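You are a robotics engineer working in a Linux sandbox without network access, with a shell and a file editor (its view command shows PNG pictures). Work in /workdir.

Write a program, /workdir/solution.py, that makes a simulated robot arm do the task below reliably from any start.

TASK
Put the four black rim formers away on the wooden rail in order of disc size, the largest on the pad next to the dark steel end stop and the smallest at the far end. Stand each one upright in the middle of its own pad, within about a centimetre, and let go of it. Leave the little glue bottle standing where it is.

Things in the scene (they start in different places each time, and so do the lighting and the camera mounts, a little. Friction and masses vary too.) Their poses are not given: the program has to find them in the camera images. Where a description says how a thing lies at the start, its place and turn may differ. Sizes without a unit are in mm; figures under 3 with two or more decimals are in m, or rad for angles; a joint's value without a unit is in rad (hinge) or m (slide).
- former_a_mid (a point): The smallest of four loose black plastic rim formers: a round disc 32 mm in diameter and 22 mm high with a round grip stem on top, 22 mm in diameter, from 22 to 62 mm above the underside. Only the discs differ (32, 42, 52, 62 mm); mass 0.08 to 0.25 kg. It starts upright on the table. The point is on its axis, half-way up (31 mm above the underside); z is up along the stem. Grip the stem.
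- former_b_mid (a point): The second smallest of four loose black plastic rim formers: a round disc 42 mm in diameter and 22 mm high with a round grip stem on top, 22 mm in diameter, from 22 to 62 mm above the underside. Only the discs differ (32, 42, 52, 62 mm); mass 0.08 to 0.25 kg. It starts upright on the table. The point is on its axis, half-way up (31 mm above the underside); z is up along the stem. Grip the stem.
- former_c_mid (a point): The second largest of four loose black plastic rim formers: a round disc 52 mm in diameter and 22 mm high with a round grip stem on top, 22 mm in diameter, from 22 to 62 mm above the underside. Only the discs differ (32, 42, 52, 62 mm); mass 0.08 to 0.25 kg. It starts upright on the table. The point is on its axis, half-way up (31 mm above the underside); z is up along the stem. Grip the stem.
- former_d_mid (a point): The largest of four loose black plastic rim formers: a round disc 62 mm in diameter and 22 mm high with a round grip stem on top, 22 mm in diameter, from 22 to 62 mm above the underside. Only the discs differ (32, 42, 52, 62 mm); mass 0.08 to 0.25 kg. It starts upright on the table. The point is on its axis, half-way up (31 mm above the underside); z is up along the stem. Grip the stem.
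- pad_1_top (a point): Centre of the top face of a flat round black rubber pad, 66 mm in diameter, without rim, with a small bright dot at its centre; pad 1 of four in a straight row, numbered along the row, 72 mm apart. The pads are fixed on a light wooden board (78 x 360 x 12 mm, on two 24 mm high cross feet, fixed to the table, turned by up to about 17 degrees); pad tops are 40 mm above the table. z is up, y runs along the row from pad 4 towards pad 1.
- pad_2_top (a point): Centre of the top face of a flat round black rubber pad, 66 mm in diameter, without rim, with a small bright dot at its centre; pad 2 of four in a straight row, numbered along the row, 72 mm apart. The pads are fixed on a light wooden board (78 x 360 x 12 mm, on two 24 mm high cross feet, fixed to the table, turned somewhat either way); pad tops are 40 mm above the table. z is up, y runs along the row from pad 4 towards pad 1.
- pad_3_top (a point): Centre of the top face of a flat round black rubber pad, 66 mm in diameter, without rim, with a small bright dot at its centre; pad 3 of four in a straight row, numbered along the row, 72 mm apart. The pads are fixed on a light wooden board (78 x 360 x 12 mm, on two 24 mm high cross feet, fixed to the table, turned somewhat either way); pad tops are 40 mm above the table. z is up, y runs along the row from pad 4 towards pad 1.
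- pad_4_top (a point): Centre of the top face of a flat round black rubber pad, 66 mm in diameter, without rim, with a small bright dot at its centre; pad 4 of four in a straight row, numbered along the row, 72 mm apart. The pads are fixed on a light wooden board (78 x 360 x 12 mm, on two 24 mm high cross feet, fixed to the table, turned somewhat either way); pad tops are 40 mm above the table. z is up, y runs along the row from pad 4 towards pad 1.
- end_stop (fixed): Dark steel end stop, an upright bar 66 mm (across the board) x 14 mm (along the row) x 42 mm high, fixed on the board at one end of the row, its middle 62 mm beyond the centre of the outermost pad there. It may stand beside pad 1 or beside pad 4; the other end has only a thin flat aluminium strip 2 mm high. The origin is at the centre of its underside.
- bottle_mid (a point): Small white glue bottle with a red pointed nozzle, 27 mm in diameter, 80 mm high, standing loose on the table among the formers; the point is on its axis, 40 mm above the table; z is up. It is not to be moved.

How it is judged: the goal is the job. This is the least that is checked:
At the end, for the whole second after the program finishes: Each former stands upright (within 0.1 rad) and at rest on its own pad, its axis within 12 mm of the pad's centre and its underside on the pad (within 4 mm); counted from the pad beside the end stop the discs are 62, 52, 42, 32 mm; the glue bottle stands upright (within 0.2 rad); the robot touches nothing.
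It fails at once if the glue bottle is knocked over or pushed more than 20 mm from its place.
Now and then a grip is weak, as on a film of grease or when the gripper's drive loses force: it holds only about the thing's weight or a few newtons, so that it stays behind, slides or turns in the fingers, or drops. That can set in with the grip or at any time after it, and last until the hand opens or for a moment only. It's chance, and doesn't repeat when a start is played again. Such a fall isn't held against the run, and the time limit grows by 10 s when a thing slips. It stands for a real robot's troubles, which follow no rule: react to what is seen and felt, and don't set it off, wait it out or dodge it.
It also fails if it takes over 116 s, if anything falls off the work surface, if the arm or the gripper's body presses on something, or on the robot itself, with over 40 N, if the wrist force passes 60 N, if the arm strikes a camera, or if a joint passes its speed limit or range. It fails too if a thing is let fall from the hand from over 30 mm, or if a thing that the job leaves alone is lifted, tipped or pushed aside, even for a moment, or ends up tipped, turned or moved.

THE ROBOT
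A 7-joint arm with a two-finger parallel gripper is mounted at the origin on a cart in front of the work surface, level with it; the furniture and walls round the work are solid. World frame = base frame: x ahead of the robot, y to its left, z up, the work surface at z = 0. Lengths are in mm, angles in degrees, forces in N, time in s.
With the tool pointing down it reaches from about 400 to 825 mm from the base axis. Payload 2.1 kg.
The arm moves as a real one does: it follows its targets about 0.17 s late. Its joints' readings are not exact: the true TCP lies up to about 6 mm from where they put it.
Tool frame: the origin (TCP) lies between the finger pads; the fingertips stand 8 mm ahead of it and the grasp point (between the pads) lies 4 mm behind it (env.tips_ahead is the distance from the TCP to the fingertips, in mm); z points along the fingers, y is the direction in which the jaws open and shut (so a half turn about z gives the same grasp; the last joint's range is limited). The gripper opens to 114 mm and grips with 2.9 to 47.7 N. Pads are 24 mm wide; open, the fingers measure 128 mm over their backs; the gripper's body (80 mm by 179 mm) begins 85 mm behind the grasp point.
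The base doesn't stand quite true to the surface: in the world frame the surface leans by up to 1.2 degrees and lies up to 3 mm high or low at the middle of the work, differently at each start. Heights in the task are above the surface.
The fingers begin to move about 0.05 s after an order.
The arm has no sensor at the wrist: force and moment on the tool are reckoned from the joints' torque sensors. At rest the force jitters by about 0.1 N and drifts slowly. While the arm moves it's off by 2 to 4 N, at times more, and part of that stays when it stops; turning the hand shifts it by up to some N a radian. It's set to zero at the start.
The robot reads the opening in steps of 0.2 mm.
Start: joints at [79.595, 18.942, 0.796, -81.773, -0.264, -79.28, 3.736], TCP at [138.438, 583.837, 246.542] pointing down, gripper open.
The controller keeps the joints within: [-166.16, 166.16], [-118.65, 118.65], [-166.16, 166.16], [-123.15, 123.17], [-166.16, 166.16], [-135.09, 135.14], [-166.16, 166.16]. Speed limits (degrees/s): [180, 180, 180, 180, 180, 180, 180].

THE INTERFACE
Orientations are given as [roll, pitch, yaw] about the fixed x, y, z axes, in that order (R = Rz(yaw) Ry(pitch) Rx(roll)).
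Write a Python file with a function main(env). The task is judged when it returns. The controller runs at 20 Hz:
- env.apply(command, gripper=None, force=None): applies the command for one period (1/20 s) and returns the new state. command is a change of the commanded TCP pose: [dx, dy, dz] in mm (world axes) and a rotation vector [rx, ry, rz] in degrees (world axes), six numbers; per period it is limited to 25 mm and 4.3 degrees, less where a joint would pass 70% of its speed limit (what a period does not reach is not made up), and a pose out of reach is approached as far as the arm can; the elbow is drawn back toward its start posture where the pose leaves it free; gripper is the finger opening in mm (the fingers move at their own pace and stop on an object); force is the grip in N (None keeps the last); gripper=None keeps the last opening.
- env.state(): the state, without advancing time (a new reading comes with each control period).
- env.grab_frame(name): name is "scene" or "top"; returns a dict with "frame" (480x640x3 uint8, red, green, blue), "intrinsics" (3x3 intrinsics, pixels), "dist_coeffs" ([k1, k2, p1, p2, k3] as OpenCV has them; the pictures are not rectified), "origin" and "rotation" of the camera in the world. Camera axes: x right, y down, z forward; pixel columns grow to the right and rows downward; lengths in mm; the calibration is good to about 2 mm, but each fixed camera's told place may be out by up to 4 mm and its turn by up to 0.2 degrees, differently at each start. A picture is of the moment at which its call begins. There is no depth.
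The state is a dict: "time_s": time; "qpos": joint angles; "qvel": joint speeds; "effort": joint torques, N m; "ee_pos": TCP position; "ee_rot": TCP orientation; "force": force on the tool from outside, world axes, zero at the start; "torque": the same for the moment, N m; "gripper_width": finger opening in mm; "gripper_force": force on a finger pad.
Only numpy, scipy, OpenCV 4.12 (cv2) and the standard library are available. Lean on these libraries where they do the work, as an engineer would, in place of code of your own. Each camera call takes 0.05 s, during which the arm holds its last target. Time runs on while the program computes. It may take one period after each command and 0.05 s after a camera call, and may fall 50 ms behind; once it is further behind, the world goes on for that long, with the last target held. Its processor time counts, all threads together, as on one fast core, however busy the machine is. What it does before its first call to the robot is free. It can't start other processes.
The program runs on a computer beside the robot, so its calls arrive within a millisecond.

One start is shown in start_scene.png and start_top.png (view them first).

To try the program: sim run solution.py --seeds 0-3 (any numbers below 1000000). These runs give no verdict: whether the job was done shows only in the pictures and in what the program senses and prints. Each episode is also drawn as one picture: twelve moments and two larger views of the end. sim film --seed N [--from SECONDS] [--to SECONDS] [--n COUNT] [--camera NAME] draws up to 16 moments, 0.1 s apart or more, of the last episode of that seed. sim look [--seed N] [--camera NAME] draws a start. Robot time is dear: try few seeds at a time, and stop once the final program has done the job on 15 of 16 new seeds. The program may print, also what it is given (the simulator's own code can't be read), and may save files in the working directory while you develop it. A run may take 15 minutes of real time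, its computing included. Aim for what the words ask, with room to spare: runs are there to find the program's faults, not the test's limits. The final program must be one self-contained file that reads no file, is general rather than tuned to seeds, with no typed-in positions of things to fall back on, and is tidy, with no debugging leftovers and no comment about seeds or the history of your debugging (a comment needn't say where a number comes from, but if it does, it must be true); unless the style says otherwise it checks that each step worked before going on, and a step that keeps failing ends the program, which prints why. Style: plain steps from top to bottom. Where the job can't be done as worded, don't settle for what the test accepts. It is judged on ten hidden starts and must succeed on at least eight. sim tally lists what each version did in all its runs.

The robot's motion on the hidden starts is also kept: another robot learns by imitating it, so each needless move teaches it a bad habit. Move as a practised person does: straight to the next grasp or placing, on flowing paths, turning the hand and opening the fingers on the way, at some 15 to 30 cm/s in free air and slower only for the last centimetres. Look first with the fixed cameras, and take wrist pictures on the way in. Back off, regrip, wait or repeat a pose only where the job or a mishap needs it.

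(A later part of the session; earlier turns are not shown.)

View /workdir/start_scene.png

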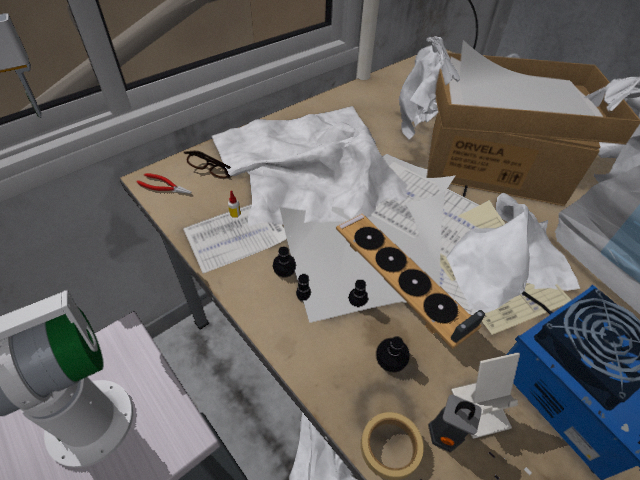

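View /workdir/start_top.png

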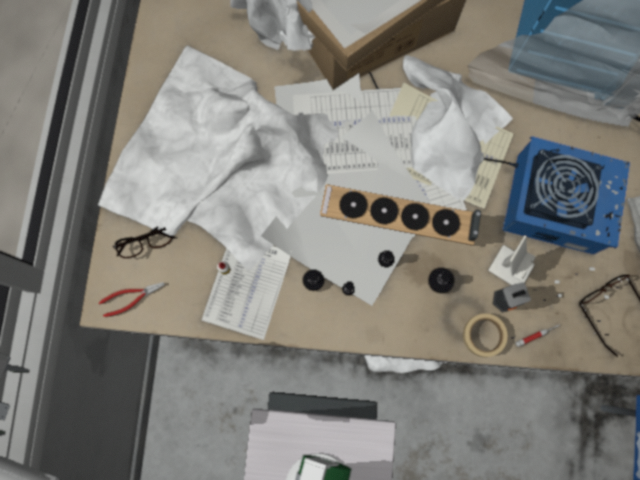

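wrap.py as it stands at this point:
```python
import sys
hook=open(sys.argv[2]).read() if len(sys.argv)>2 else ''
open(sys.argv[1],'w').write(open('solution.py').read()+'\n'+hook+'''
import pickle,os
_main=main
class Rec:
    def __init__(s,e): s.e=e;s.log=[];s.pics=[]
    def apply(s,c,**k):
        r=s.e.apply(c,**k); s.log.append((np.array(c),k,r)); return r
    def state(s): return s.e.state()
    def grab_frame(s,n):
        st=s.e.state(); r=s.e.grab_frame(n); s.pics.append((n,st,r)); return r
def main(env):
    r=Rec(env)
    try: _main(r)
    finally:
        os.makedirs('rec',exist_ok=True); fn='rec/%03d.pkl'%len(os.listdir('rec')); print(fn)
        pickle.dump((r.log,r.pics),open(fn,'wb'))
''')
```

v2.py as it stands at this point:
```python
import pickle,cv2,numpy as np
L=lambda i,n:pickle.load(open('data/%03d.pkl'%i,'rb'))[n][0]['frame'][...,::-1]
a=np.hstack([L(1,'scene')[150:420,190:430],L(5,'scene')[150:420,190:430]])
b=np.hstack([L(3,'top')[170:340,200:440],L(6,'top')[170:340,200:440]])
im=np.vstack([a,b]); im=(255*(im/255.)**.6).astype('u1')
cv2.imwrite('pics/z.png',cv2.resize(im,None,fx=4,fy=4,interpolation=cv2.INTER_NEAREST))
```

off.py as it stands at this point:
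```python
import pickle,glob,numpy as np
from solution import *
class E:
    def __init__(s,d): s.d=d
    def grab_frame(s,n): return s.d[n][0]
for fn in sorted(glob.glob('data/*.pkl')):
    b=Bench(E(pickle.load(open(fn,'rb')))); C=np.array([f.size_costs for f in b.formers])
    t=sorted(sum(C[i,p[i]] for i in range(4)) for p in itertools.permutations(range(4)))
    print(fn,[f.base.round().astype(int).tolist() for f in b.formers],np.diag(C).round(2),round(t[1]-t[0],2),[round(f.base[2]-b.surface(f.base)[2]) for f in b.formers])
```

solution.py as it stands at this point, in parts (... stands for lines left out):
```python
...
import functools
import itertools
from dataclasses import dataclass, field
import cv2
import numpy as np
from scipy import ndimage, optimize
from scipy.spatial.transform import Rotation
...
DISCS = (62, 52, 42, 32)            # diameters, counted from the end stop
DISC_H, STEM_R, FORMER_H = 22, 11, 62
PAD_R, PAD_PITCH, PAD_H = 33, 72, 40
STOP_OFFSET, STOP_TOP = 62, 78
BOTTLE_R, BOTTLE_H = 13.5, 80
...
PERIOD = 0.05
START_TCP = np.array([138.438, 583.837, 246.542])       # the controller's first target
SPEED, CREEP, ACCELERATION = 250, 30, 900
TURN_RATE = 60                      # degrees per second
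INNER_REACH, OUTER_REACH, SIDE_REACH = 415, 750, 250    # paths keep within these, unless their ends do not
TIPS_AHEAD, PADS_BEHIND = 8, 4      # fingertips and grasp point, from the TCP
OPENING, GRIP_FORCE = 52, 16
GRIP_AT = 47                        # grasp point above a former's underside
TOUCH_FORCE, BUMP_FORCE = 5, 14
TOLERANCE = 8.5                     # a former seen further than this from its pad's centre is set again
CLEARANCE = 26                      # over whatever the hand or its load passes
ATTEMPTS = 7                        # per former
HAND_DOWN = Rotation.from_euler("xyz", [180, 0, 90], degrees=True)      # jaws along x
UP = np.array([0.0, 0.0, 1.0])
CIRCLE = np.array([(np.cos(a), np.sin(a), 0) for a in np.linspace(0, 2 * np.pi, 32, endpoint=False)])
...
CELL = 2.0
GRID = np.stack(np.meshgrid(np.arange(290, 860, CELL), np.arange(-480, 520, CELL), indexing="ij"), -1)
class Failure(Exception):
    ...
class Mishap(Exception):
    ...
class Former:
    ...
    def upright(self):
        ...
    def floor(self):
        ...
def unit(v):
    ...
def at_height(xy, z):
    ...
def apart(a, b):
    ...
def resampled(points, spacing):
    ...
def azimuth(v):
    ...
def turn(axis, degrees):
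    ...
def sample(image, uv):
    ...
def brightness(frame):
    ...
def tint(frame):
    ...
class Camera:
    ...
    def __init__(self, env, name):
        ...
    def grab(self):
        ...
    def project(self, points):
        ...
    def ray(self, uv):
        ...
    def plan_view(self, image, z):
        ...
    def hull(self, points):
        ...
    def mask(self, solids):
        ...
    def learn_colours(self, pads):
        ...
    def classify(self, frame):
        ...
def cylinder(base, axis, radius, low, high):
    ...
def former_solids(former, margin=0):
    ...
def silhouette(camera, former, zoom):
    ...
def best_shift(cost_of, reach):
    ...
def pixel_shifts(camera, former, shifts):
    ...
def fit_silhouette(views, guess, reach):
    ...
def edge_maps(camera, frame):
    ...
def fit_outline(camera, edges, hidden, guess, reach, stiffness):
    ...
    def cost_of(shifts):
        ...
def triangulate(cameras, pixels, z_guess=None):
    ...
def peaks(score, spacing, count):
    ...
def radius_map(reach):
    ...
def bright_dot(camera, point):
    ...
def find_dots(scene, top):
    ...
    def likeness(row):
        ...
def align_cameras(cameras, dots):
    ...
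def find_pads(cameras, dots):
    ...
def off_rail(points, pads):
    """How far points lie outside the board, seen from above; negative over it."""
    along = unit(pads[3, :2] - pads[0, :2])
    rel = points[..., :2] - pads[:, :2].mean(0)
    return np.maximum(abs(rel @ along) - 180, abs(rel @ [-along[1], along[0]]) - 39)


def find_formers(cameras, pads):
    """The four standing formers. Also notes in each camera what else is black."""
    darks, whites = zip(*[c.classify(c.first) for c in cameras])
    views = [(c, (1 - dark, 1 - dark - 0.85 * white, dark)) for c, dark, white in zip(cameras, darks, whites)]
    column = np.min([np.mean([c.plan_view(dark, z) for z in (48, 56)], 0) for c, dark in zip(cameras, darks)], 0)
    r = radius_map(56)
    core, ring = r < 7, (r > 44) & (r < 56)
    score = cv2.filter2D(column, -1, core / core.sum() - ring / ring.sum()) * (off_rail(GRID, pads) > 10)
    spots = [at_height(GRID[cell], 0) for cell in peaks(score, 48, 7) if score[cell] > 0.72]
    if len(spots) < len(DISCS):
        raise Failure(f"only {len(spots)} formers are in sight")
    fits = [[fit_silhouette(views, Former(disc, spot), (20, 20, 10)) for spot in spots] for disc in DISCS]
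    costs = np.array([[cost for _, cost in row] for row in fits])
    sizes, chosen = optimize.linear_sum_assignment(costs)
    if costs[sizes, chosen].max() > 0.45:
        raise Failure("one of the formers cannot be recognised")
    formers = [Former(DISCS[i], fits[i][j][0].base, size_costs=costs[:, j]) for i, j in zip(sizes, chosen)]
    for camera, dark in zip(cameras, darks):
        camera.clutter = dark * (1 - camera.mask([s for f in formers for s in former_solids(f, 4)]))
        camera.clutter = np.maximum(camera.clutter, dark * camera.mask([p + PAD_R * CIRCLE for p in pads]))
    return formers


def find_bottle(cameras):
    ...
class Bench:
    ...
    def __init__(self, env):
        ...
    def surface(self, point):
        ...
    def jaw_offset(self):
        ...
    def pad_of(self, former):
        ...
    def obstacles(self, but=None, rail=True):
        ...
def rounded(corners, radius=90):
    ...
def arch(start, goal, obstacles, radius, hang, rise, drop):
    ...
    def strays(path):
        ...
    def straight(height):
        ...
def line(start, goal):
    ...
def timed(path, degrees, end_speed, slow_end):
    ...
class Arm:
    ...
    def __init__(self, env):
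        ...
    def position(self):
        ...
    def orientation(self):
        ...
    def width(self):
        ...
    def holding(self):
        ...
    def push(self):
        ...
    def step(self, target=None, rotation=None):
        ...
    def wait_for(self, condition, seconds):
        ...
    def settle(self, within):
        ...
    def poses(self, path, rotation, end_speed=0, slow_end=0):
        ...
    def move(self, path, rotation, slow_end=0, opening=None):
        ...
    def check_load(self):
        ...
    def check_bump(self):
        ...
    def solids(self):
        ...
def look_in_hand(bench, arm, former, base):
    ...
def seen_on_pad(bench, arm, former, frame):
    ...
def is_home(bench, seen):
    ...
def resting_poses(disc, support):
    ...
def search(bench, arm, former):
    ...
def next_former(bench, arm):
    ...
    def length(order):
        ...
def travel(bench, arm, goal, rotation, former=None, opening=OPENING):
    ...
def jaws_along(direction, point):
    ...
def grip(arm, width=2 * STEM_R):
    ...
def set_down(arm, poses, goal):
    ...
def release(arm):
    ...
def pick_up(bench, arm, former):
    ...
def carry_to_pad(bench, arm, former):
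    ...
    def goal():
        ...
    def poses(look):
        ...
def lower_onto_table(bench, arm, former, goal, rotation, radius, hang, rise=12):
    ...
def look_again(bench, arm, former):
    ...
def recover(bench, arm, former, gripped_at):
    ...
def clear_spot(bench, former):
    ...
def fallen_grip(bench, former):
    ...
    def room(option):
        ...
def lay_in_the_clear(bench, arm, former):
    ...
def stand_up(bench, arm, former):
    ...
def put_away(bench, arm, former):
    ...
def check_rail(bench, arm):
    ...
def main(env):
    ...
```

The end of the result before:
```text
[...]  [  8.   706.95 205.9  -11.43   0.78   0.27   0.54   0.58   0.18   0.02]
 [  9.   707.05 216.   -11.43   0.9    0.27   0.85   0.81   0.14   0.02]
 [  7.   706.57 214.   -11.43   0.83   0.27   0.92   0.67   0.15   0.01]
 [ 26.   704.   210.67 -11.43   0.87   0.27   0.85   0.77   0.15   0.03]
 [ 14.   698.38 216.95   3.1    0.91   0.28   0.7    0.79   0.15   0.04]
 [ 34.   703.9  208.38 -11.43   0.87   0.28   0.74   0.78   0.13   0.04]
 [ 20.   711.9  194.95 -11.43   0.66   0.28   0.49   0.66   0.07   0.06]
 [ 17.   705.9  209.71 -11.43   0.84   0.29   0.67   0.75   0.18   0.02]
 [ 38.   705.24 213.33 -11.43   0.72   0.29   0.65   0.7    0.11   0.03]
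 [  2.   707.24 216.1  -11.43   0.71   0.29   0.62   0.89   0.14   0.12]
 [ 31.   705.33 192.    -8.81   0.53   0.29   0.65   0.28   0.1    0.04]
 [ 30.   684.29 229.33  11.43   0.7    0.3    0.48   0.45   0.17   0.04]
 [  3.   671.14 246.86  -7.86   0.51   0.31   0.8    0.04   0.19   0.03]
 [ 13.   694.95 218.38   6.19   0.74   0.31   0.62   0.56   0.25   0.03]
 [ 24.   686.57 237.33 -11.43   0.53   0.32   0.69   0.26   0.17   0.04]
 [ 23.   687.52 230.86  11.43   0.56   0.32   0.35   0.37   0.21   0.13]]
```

```bash
cd /workdir; sed -i 's|^        band=.*|        band=[(np.percentile(brightness(c.first)[c.mask([cylinder(f.base,UP,8,52,60)])>0],60)-c.black)/(c.light-c.black) for c in cameras]|' off3.py; cat >> off3.py <<'E'
print('---'); S=A[:,5]+2*(1-A[:,6:8].min(1))+np.maximum(A[:,8:].mean(1),0)
T=np.c_[A,S]; print(T[true][np.argsort(-S[true])[:8]]); print(T[~true][np.argsort(S[~true])[:12]])
E
python3 off3.py | sed -n '1,5p;/---/,$p'
```

```text
165 [[ 0.8   0.03  0.8   0.72 -0.15 -0.13]
 [ 0.97  0.04  0.86  0.96 -0.09 -0.06]
 [ 1.    0.11  1.    1.   -0.    0.07]
 [ 1.    0.29  1.    1.    0.13  0.25]
 [ 1.    0.56  1.    1.    0.28  0.45]]
---
[[  11.    455.62 -288.38  -11.43    0.8     0.56    0.8     0.72    0.28    0.45    1.49]
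 [  37.    385.62 -234.95    0.71    0.97    0.34    0.94    1.      0.01    0.03    0.49]
 [  14.    546.86 -173.33    6.9     1.      0.11    0.82    1.     -0.02    0.04    0.48]
 [   5.    462.95 -118.38    0.24    1.      0.1     0.86    1.      0.01    0.14    0.45]
 [  13.    554.95 -165.33    5.24    1.      0.08    0.86    1.      0.01    0.07    0.39]
 [  12.    518.95 -203.05   -4.76    0.98    0.29    1.      1.      0.13    0.05    0.38]
 [  31.    436.29   69.62    1.9     0.99    0.16    0.99    0.99    0.02    0.33    0.36]
 [  20.    431.62 -254.     -1.43    0.99    0.31    0.99    0.99    0.01    0.05    0.36]]
[[  15.    688.    224.38   11.43    0.98    0.27    0.88    0.89    0.33    0.34    0.84]
 [  16.    426.67 -374.38   -6.9     0.97    0.44    0.77    0.97    0.03   -0.      0.92]
 [   9.    707.05  216.    -11.43    0.9     0.27    0.85    0.81    0.4     0.42    1.06]
 [  26.    704.    210.67  -11.43    0.87    0.27    0.85    0.77    0.37    0.44    1.14]
 [  33.    701.05  210.    -11.43    0.89    0.26    0.85    0.74    0.34    0.46    1.18]
 [  19.    703.33  220.      3.33    0.93    0.26    0.74    0.81    0.48    0.42    1.23]
 [  34.    703.9   208.38  -11.43    0.87    0.28    0.74    0.78    0.44    0.43    1.24]
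 [  37.    697.43  213.33    6.43    0.95    0.26    0.71    0.88    0.52    0.37    1.28]
 [  37.    716.86 -409.05    5.24    0.73    0.57    0.7     0.64    0.04   -0.03    1.29]
 [  14.    698.38  216.95    3.1     0.91    0.28    0.7     0.79    0.52    0.43    1.35]
 [   7.    706.57  214.    -11.43    0.83    0.27    0.92    0.67    0.37    0.48    1.35]
 [  25.    707.24  214.29  -11.43    0.81    0.27    0.81    0.66    0.42    0.49    1.4 ]]
```

```bash
cd /workdir; python3 off.py > /dev/null 2>&1; sed 's/from solution/from v1/' off.py > off_old.py; python3 off_old.py > old.txt; python3 - <<'E'
s=open('/workdir/solution.py').read()
a=s.index("def find_formers("); b=s.index("    for camera, dark in zip(cameras, darks):\n        camera.clutter")
s=s[:a]+'''def stem_doubt(cameras, darks, base):
    """Near 0 if both cameras see a black stem's tip over a point. Cloth may hide the rest, but not the tip."""
    tips = [c.mask([cylinder(base, UP, STEM_R - 3, FORMER_H - 10, FORMER_H - 2)]) > 0 for c in cameras]
    filled = min(dark[tip].mean() for dark, tip in zip(darks, tips))
    grey = np.mean([(np.percentile(brightness(c.first)[tip], 60) - c.black) / (c.light - c.black)
                    for c, tip in zip(cameras, tips)])
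    return 2 * (1 - filled) + max(grey, 0)


def find_formers(cameras, pads):
    """The four standing formers. Also notes in each camera what else is black."""
    darks, whites = zip(*[c.classify(c.first) for c in cameras])
    views = [(c, (1 - dark, 1 - dark - 0.85 * white, dark)) for c, dark, white in zip(cameras, darks, whites)]
    tips = np.min([np.mean([c.plan_view(dark, z) for z in (48, 56)], 0) for c, dark in zip(cameras, darks)], 0)
    r = radius_map(56)
    core, ring = r < 7, (r > 44) & (r < 56)
    score = cv2.filter2D(tips, -1, core / core.sum() - ring / ring.sum()) * (off_rail(GRID, pads) > 10)
    candidates = []
    for cell in [cell for cell in peaks(score, 48, 8) if score[cell] > 0.75]:
        fits = [fit_silhouette(views, Former(disc, at_height(GRID[cell], 0)), (20, 20, 10)) for disc in DISCS]
        best, cost = min(fits, key=lambda fit: fit[1])
        candidates.append((cost + stem_doubt(cameras, darks, best.base), fits))
    found = [fits for doubt, fits in sorted(candidates, key=lambda c: c[0]) if doubt < 0.75][:len(DISCS)]
    if len(found) < len(DISCS):
        raise Failure(f"only {len(found)} of the formers can be recognised")

    # Each size occurs once, which settles the size of a covered disc.
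    costs = np.array([[cost for _, cost in fits] for fits in found])
    formers = [Former(DISCS[size], found[i][size][0].base, size_costs=costs[i])
               for size, i in zip(*optimize.linear_sum_assignment(costs.T))]
'''+s[b:]
open('/workdir/solution.py','w').write(s)
E
python3 off.py > new.txt; python3 - <<'E'
import re,numpy as np
for o,n in zip(open('/workdir/old.txt'),open('/workdir/new.txt')):
    g=lambda l:np.array(eval(re.search(r'\[\[.*?\]\]',l).group()))
    d=np.abs(g(o)-g(n)).max()
    if d>2: print(d,o,n)
print(len(open('/workdir/new.txt').readlines()))
E
python3 wrap.py dev.py trace.py; sim run dev.py --seeds 206
```

```text
3 data/000.pkl [[474, -272, -4], [443, 10, 1], [461, 288, 7], [570, 32, 2]] [0.12 0.07 0.11 0.07] 0.18 [0, 0, 0, 0]
 data/000.pkl [[471, -273, -1], [443, 9, 3], [461, 287, 8], [571, 32, 3]] [0.15 0.07 0.11 0.07] 0.17 [0, 0, 0, 0]

3 data/005.pkl [[501, 142, 0], [463, -118, -2], [419, -57, -2], [480, 259, 1]] [0.06 0.1  0.1  0.12] 0.11 [0, 0, 0, 0]
 data/005.pkl [[501, 142, 1], [463, -118, -2], [419, -58, -2], [479, 256, 2]] [0.06 0.1  0.1  0.12] 0.11 [0, 0, 0, 0]

3 data/008.pkl [[455, 68, 0], [561, -168, 1], [483, -19, 0], [366, 279, -2]] [0.09 0.09 0.05 0.12] 0.1 [0, 0, 0, 0]
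 data/008.pkl [[455, 68, 0], [558, -168, 3], [483, -19, 1], [367, 280, -2]] [0.09 0.09 0.05 0.12] 0.09 [0, 0, 0, 0]

5 data/012.pkl [[480, -296, -8], [517, 246, -1], [484, -28, -5], [520, -203, -6]] [0.13 0.11 0.05 0.29] 0.04 [0, 0, 0, 0]
 data/012.pkl [[475, -296, -3], [516, 244, 1], [484, -28, -1], [519, -203, -3]] [0.18 0.1  0.05 0.29] 0.05 [0, 0, 0, 0]

4 data/014.pkl [[551, -172, -5], [482, 124, -4], [465, -256, -6], [485, 219, -4]] [0.09 0.07 0.16 0.11] 0.13 [0, 0, 0, 0]
 data/014.pkl [[547, -173, -2], [482, 123, -3], [465, -256, -2], [485, 219, -3]] [0.11 0.07 0.16 0.11] 0.11 [0, 0, 0, 0]

3 data/021.pkl [[497, 70, 0], [498, -97, 1], [493, -208, 1], [480, 327, 0]] [0.1  0.04 0.21 0.25] 0.14 [0, 0, 0, 0]
 data/021.pkl [[495, 67, 1], [498, -98, 2], [493, -208, 2], [481, 328, 1]] [0.11 0.04 0.21 0.24] 0.13 [0, 0, 0, 0]

3 data/029.pkl [[350, 312, -3], [461, -308, -3], [464, -6, -2], [552, 140, 0]] [0.1  0.17 0.05 0.09] 0.15 [0, 0, 0, 0]
 data/029.pkl [[350, 312, -2], [459, -308, 0], [464, -6, -1], [552, 140, -1]] [0.1  0.17 0.05 0.09] 0.15 [0, 0, 0, 0]

3 data/036.pkl [[536, 6, 2], [508, 311, 6], [554, -248, -1], [362, 277, 8]] [0.04 0.15 0.17 0.11] 0.09 [0, 0, 0, 0]
 data/036.pkl [[537, 8, 1], [508, 312, 5], [553, -248, -2], [362, 278, 5]] [0.04 0.15 0.17 0.11] 0.09 [0, 0, 0, 0]

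531 data/040.pkl [[424, 147, -1], [437, -389, -4], [425, -7, -2], [439, -157, -3]] [0.1  0.44 0.17 0.25] 0.01 [0, 0, 0, 0]
 data/040.pkl [[565, 270, -1], [422, 142, -1], [425, -7, -1], [439, -157, -1]] [0.16 0.07 0.17 0.25] 0.03 [0, 0, 0, 0]

41
seed 206: ran (23.46 s, 0.26 s of it while the program computed)
  peaks (forces smoothed over 0.04 s; joint_speed as a share of its limit): {'wrist_N': 12.18, 'joint_speed': 0.19}
  printed:
    hand 4.1 62 62 [-2.6]
    hand 9.7 32 32 [-2.6  0.6]
    hand 13.9 42 42 [-2.6  0.6 -0.9]
    hand 18.8 52 52 [-2.6  0.6 -0.9 -0.9]
       pad 62 [1.3 2.1] 0.67
       pad 52 [0.  0.9] 0.69
       pad 42 [1.3 0. ] 0.68
       pad 32 [0.9 0. ] 0.64
    All four formers stand on their pads.
    rec/031.pkl
seed 206 drawn, picture: /workdir/pics/film_90_206.png
1 run
```

```bash
cd /workdir; python3 - <<'E'
s=open('/workdir/solution.py').read()
a="        fits = [fit_silhouette(views, Former(disc, at_height(GRID[cell], 0)), (20, 20, 10)) for disc in DISCS]\n"
assert a in s
s=s.replace(a,"""        rough, _ = fit_silhouette(views, Former(DISCS[1], at_height(GRID[cell], 0)), (20, 20, 10))
        fits = [fit_silhouette(views, Former(disc, at_height(rough.base, 0)), (18, 18, 10)) for disc in DISCS]
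""")
open('/workdir/solution.py','w').write(s)
E
python3 off.py > new.txt; python3 - <<'E'
import re,numpy as np
for o,n in zip(open('/workdir/old.txt'),open('/workdir/new.txt')):
    g=lambda l:np.array(eval(re.search(r'\[\[.*?\]\]',l).group()))
    d=np.abs(g(o)-g(n)).max()
    if d>2: print(d,o,n)
print(len(open('/workdir/new.txt').readlines()))
E
sed 's/^    found = \[fits for/    print(np.round(sorted(c[0] for c in candidates)[3:5],2).tolist(),end=" ")\n&/' solution.py > v2.py; sed 's/from solution/from v2/; /print(fn/d' off.py > o4.py; python3 o4.py
```

```text
3 data/001.pkl [[456, -279, 0], [404, -162, 0], [445, 127, 1], [483, 345, 1]] [0.13 0.17 0.1  0.25] 0.07 [0, 0, 0, 0]
 data/001.pkl [[455, -280, 2], [404, -161, 3], [445, 127, 2], [482, 345, 2]] [0.13 0.17 0.1  0.25] 0.09 [0, 0, 0, 0]

531 data/040.pkl [[424, 147, -1], [437, -389, -4], [425, -7, -2], [439, -157, -3]] [0.1  0.44 0.17 0.25] 0.01 [0, 0, 0, 0]
 data/040.pkl [[566, 271, -2], [422, 142, -2], [425, -7, -1], [439, -157, -1]] [0.15 0.07 0.17 0.24] 0.04 [0, 0, 0, 0]

41
[0.14000000059604645, 1.6799999475479126] [0.27000001072883606, 2.299999952316284] [0.23999999463558197, 2.450000047683716] [0.3199999928474426, 2.890000104904175] [0.23999999463558197, 1.5199999809265137] [0.46000000834465027, 2.6700000762939453] [0.15000000596046448, 1.5] [0.20000000298023224, 1.399999976158142] [0.1899999976158142, 1.7100000381469727] [0.20999999344348907, 1.0499999523162842] [0.23999999463558197, 2.430000066757202] [0.36000001430511475, 1.4900000095367432] [0.3799999952316284, 1.840000033378601] [0.25, 2.4600000381469727] [0.1899999976158142, 1.0499999523162842] [0.2199999988079071, 0.8700000047683716] [0.25, 0.8799999952316284] [0.23999999463558197, 1.409999966621399] [0.25, 2.690000057220459] [0.2800000011920929, 1.2400000095367432] [0.3799999952316284, 2.819999933242798] [0.3199999928474426, 2.549999952316284] [0.20000000298023224, 2.559999942779541] [0.28999999165534973, 2.8499999046325684] [0.2800000011920929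, 2.7100000381469727] [0.25999999046325684, 1.3899999856948853] [0.2800000011920929, 1.1399999856948853] [0.20999999344348907, 1.4900000095367432] [0.27000001072883606, 2.2200000286102295] [0.23000000417232513, 1.5] [0.17000000178813934, 2.5399999618530273] [0.36000001430511475, 2.700000047683716] [0.23999999463558197, 2.2699999809265137] [0.23999999463558197, 1.1799999475479126] [0.1899999976158142, 1.2100000381469727] [0.23000000417232513, 2.390000104904175] [0.23999999463558197, 2.509999990463257] [0.47999998927116394, 1.2799999713897705] [0.27000001072883606, 2.619999885559082] [0.23000000417232513, 2.109999895095825] [0.3499999940395355, 1.6100000143051147]
```

```bash
cd /workdir; sim run solution.py --seeds 300-315 | tee final.log | grep -v -e drawn -e printed; python3 - <<'E'
import re,cv2,numpy as np
T=[]
for s,f in re.findall(r'seed (\d+) drawn, picture: (\S+)',open('/workdir/final.log').read()):
    im=cv2.imread(f)[675+110:675+400,600+130:600+490]; im=cv2.resize((255*(im/255)**.7).astype('u1'),(500,403),interpolation=cv2.INTER_CUBIC); cv2.putText(im,s,(5,25),0,.8,(0,0,255),2); T.append(im)
cv2.imwrite('/workdir/pics/z.png',np.vstack([np.hstack(T[i:i+4]) for i in range(0,len(T),4)]))
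E
sim tally | tail -8; grep -n "print\|open(" solution.py; awk 'length>120' solution.py; wc -l solution.py
```

View /workdir/pics/z.png

```text
seed 300: ran (22.27 s, 0.28 s of it while the program computed)
  peaks (forces smoothed over 0.04 s; joint_speed as a share of its limit): {'wrist_N': 14.64, 'joint_speed': 0.22}
    All four formers stand on their pads.
seed 301: ran (22.86 s, 0.36 s of it while the program computed)
  peaks (forces smoothed over 0.04 s; joint_speed as a share of its limit): {'wrist_N': 15.31, 'joint_speed': 0.21}
    All four formers stand on their pads.
seed 302: ran (23.35 s, 0.2 s of it while the program computed)
  peaks (forces smoothed over 0.04 s; joint_speed as a share of its limit): {'wrist_N': 7.53, 'joint_speed': 0.2}
    All four formers stand on their pads.
seed 303: ran (24.52 s, 0.28 s of it while the program computed)
  peaks (forces smoothed over 0.04 s; joint_speed as a share of its limit): {'wrist_N': 14.5, 'joint_speed': 0.21}
    42 mm former: it slipped out of the fingers
    All four formers stand on their pads.
seed 304: ran (24.05 s, 0.2 s of it while the program computed)
  peaks (forces smoothed over 0.04 s; joint_speed as a share of its limit): {'wrist_N': 15.58, 'joint_speed': 0.2}
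    All four formers stand on their pads.
seed 305: ran (23.63 s, 0.33 s of it while the program computed)
  peaks (forces smoothed over 0.04 s; joint_speed as a share of its limit): {'wrist_N': 11.61, 'joint_speed': 0.2}
    32 mm former: it slipped out of the fingers
    All four formers stand on their pads.
seed 306: ran (21.85 s, 0.3 s of it while the program computed)
  peaks (forces smoothed over 0.04 s; joint_speed as a share of its limit): {'wrist_N': 17.79, 'joint_speed': 0.21}
    All four formers stand on their pads.
seed 307: ran (22.83 s, 0.33 s of it while the program computed)
  peaks (forces smoothed over 0.04 s; joint_speed as a share of its limit): {'wrist_N': 12.43, 'joint_speed': 0.24}
    All four formers stand on their pads.
seed 308: ran (22.33 s, 0.48 s of it while the program computed)
  peaks (forces smoothed over 0.04 s; joint_speed as a share of its limit): {'wrist_N': 9.86, 'joint_speed': 0.22}
    All four formers stand on their pads.
seed 309: ran (21.17 s, 0.28 s of it while the program computed)
  peaks (forces smoothed over 0.04 s; joint_speed as a share of its limit): {'wrist_N': 12.6, 'joint_speed': 0.22}
    All four formers stand on their pads.
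seed 310: ran (22.07 s, 0.17 s of it while the program computed)
  peaks (forces smoothed over 0.04 s; joint_speed as a share of its limit): {'wrist_N': 11.73, 'joint_speed': 0.22}
    All four formers stand on their pads.
seed 311: ran (23.93 s, 0.28 s of it while the program computed)
  peaks (forces smoothed over 0.04 s; joint_speed as a share of its limit): {'wrist_N': 12.99, 'joint_speed': 0.2}
    All four formers stand on their pads.
seed 312: ran (21.11 s, 0.31 s of it while the program computed)
  peaks (forces smoothed over 0.04 s; joint_speed as a share of its limit): {'wrist_N': 12.08, 'joint_speed': 0.21}
    All four formers stand on their pads.
seed 313: ran (22.88 s, 0.38 s of it while the program computed)
  peaks (forces smoothed over 0.04 s; joint_speed as a share of its limit): {'wrist_N': 11.2, 'joint_speed': 0.19}
    All four formers stand on their pads.
seed 314: ran (69.78 s, 2.93 s of it while the program computed)
  peaks (forces smoothed over 0.04 s; joint_speed as a share of its limit): {'wrist_N': 13.69, 'joint_speed': 0.39}
    62 mm former: it slipped out of the fingers
    62 mm former: the fingers closed to 0 mm instead of 22 mm
    62 mm former: the fingers closed to 0 mm instead of 22 mm
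    62 mm former: the fingers closed to 0 mm instead of 22 mm
    62 mm former: the fingers closed to 0 mm instead of 22 mm
    62 mm former: the fingers closed to 0 mm instead of 22 mm
    62 mm former: the fingers closed to 0 mm instead of 22 mm
    Stopped: the 62 mm former is not on its pad after 7 tries.
seed 315: ran (24.62 s, 0.17 s of it while the program computed)
  peaks (forces smoothed over 0.04 s; joint_speed as a share of its limit): {'wrist_N': 12.46, 'joint_speed': 0.22}
    32 mm former: it slipped out of the fingers
    All four formers stand on their pads.
16 run
version 8, dev.py: 4 runs, on seeds 12-15; peak wrist force 35 N, highest fall 49 mm, largest shift of a thing to be left alone 0 mm
version 9, dev.py: 4 runs, on seeds 14,16-18; peak wrist force 22 N, highest fall 67 mm, largest shift of a thing to be left alone 0 mm
version 10, dev.py: 1 runs, on seeds 19; peak wrist force 13 N, highest fall 0 mm, largest shift of a thing to be left alone 0 mm
version 11, dev.py: 4 runs, on seeds 108,116,125,127; peak wrist force 16 N, highest fall 0 mm, largest shift of a thing to be left alone 0 mm
version 12, dev.py: 3 runs, on seeds 20-22; peak wrist force 20 N, highest fall 54 mm, largest shift of a thing to be left alone 0 mm
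version 13, solution.py: 16 runs, on seeds 200-215; peak wrist force 63 N, highest fall 0 mm, largest shift of a thing to be left alone 0 mm
version 14, dev.py: 1 runs, on seeds 206; peak wrist force 12 N, highest fall 0 mm, largest shift of a thing to be left alone 0 mm
version 15, solution.py as it stands: 16 runs, on seeds 300-315; peak wrist force 18 N, highest fall 40 mm, largest shift of a thing to be left alone 0 mm
976:        print(f"{former.disc} mm former: {mishap}")
986:        print(f"{former.disc} mm former: not seen in the middle of its pad")
998:        print("All four formers stand on their pads.")
1000:        print(f"Stopped: {reason}.")
1000 solution.py
```

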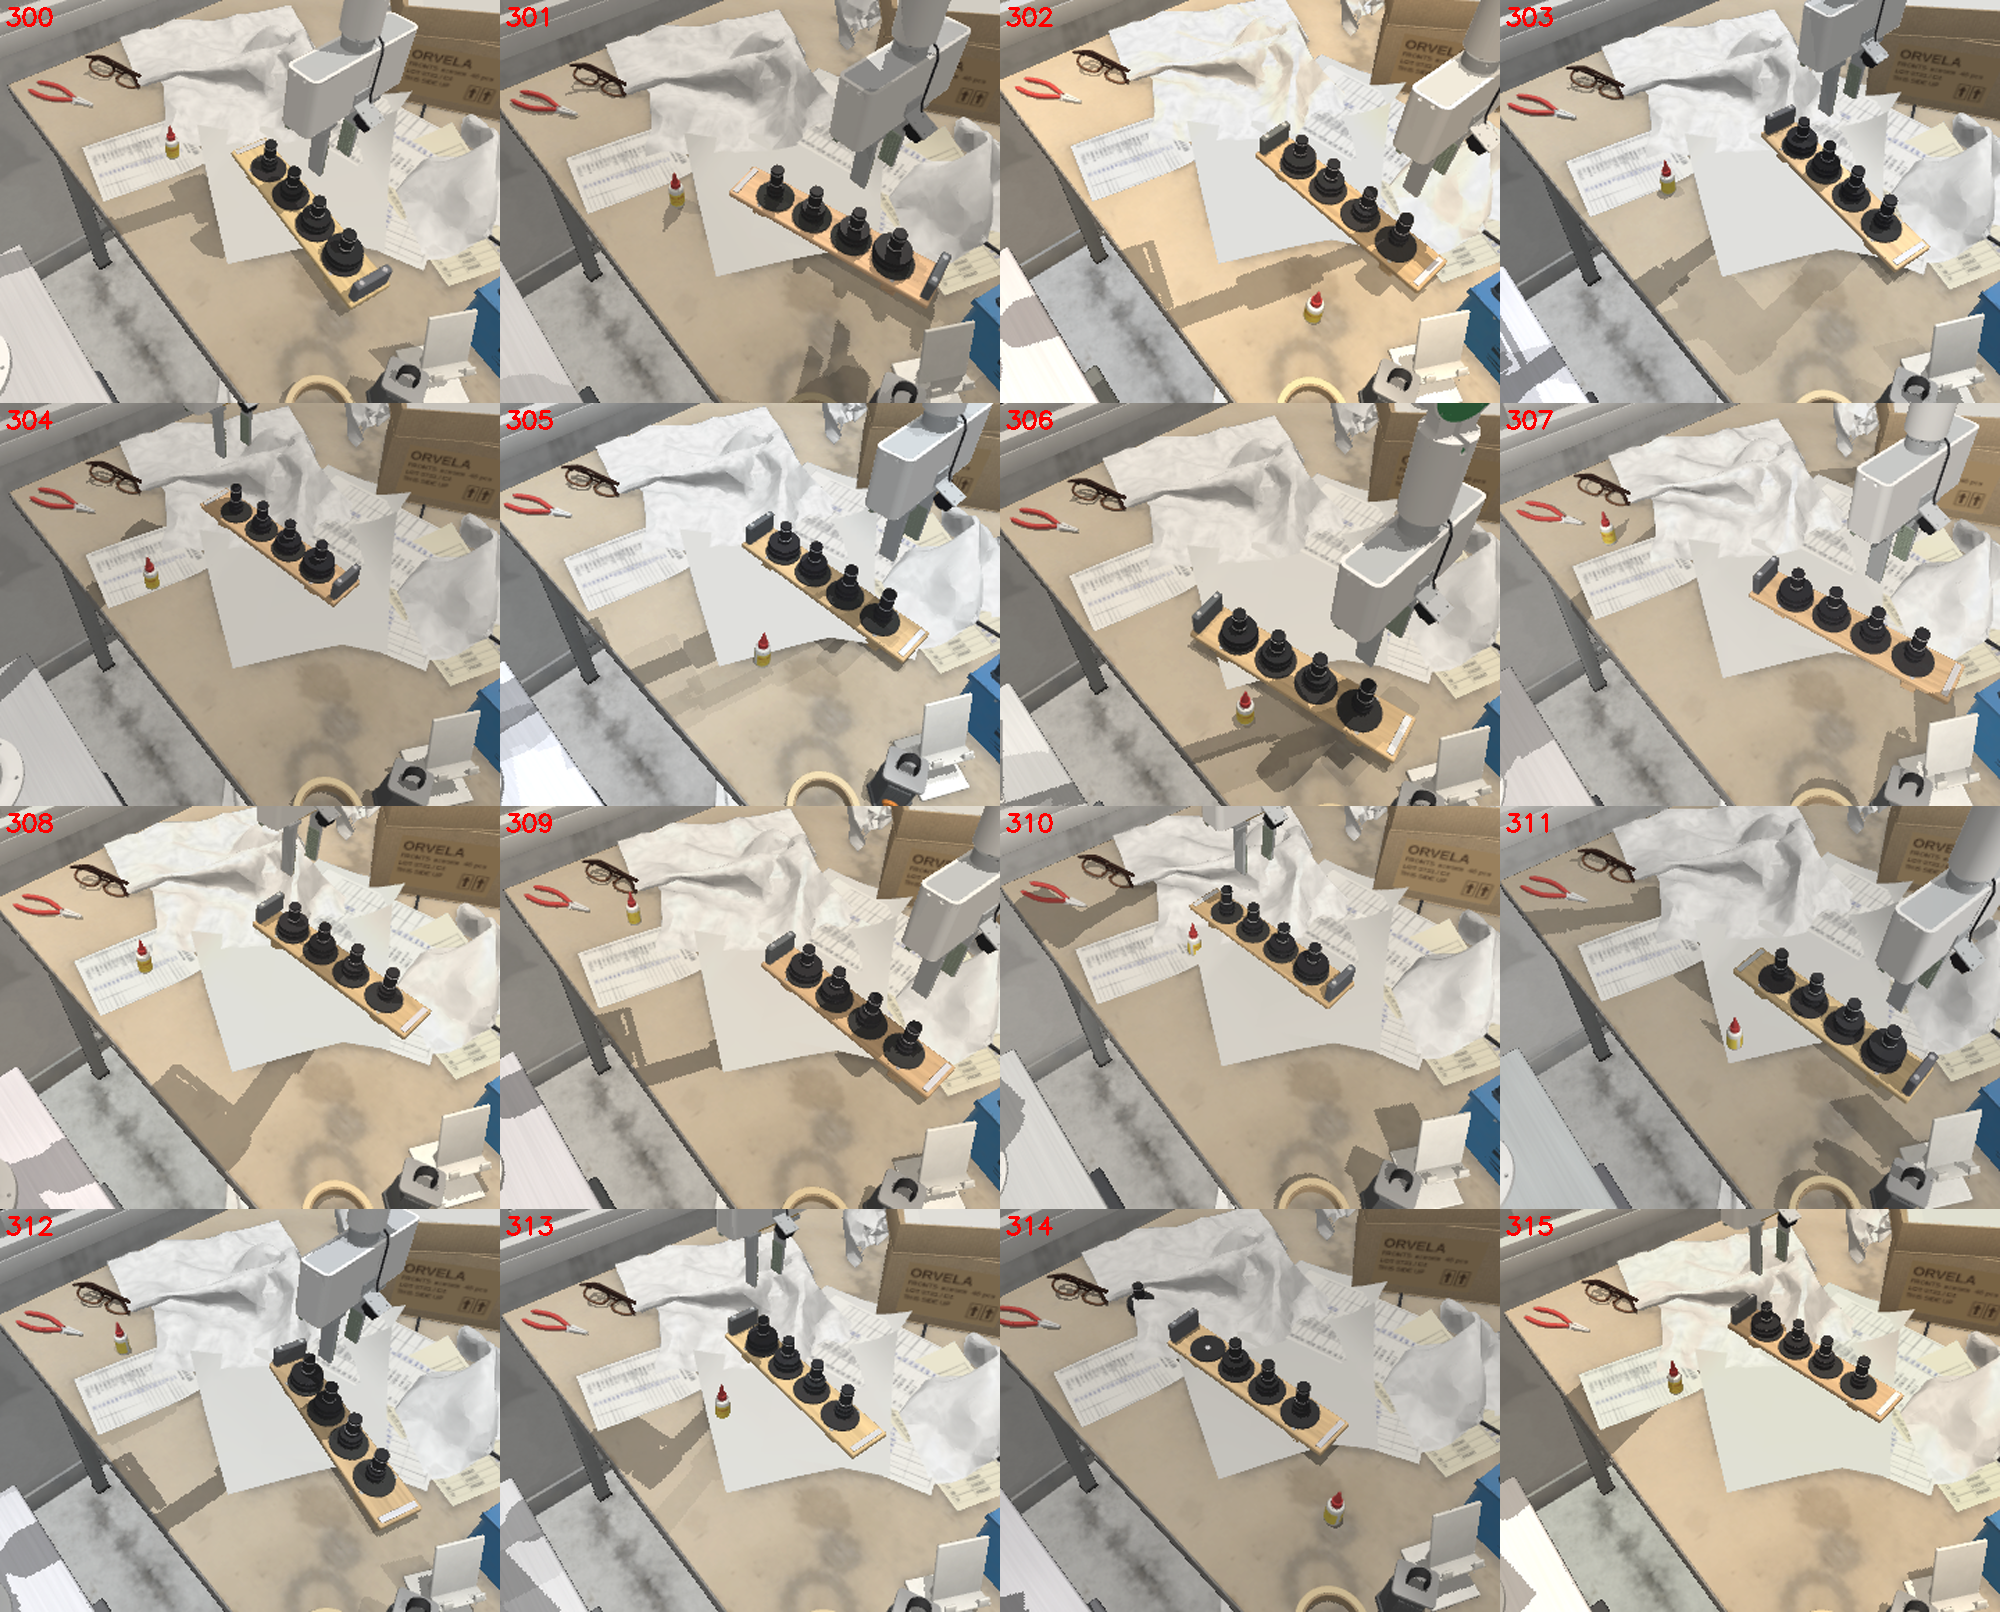

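```bash
cd /workdir; sim film --seed 314 --from 3 --to 33 --n 16; mkdir -p /tmp/dev && mv $(ls *.py | grep -v '^solution.py$') *.txt *.log *.pkl data rec /tmp/dev/; rm -rf __pycache__; ls; cp $(ls -t pics/part_*314.png | head -1) pics/z.png
```

View /workdir/pics/z.png

```text
picture: /workdir/pics/part_4_314.png
pics
solution.py
start_scene.png
start_top.png
```

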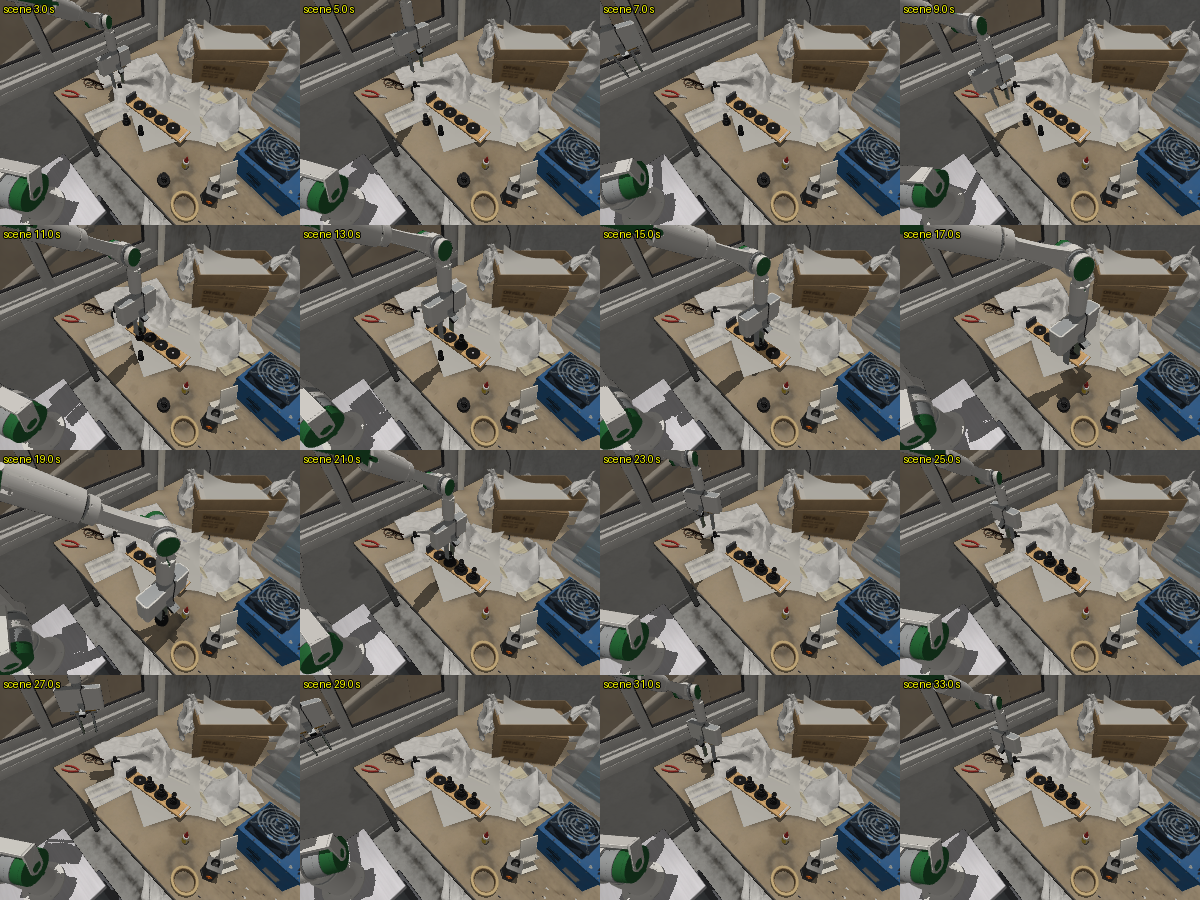

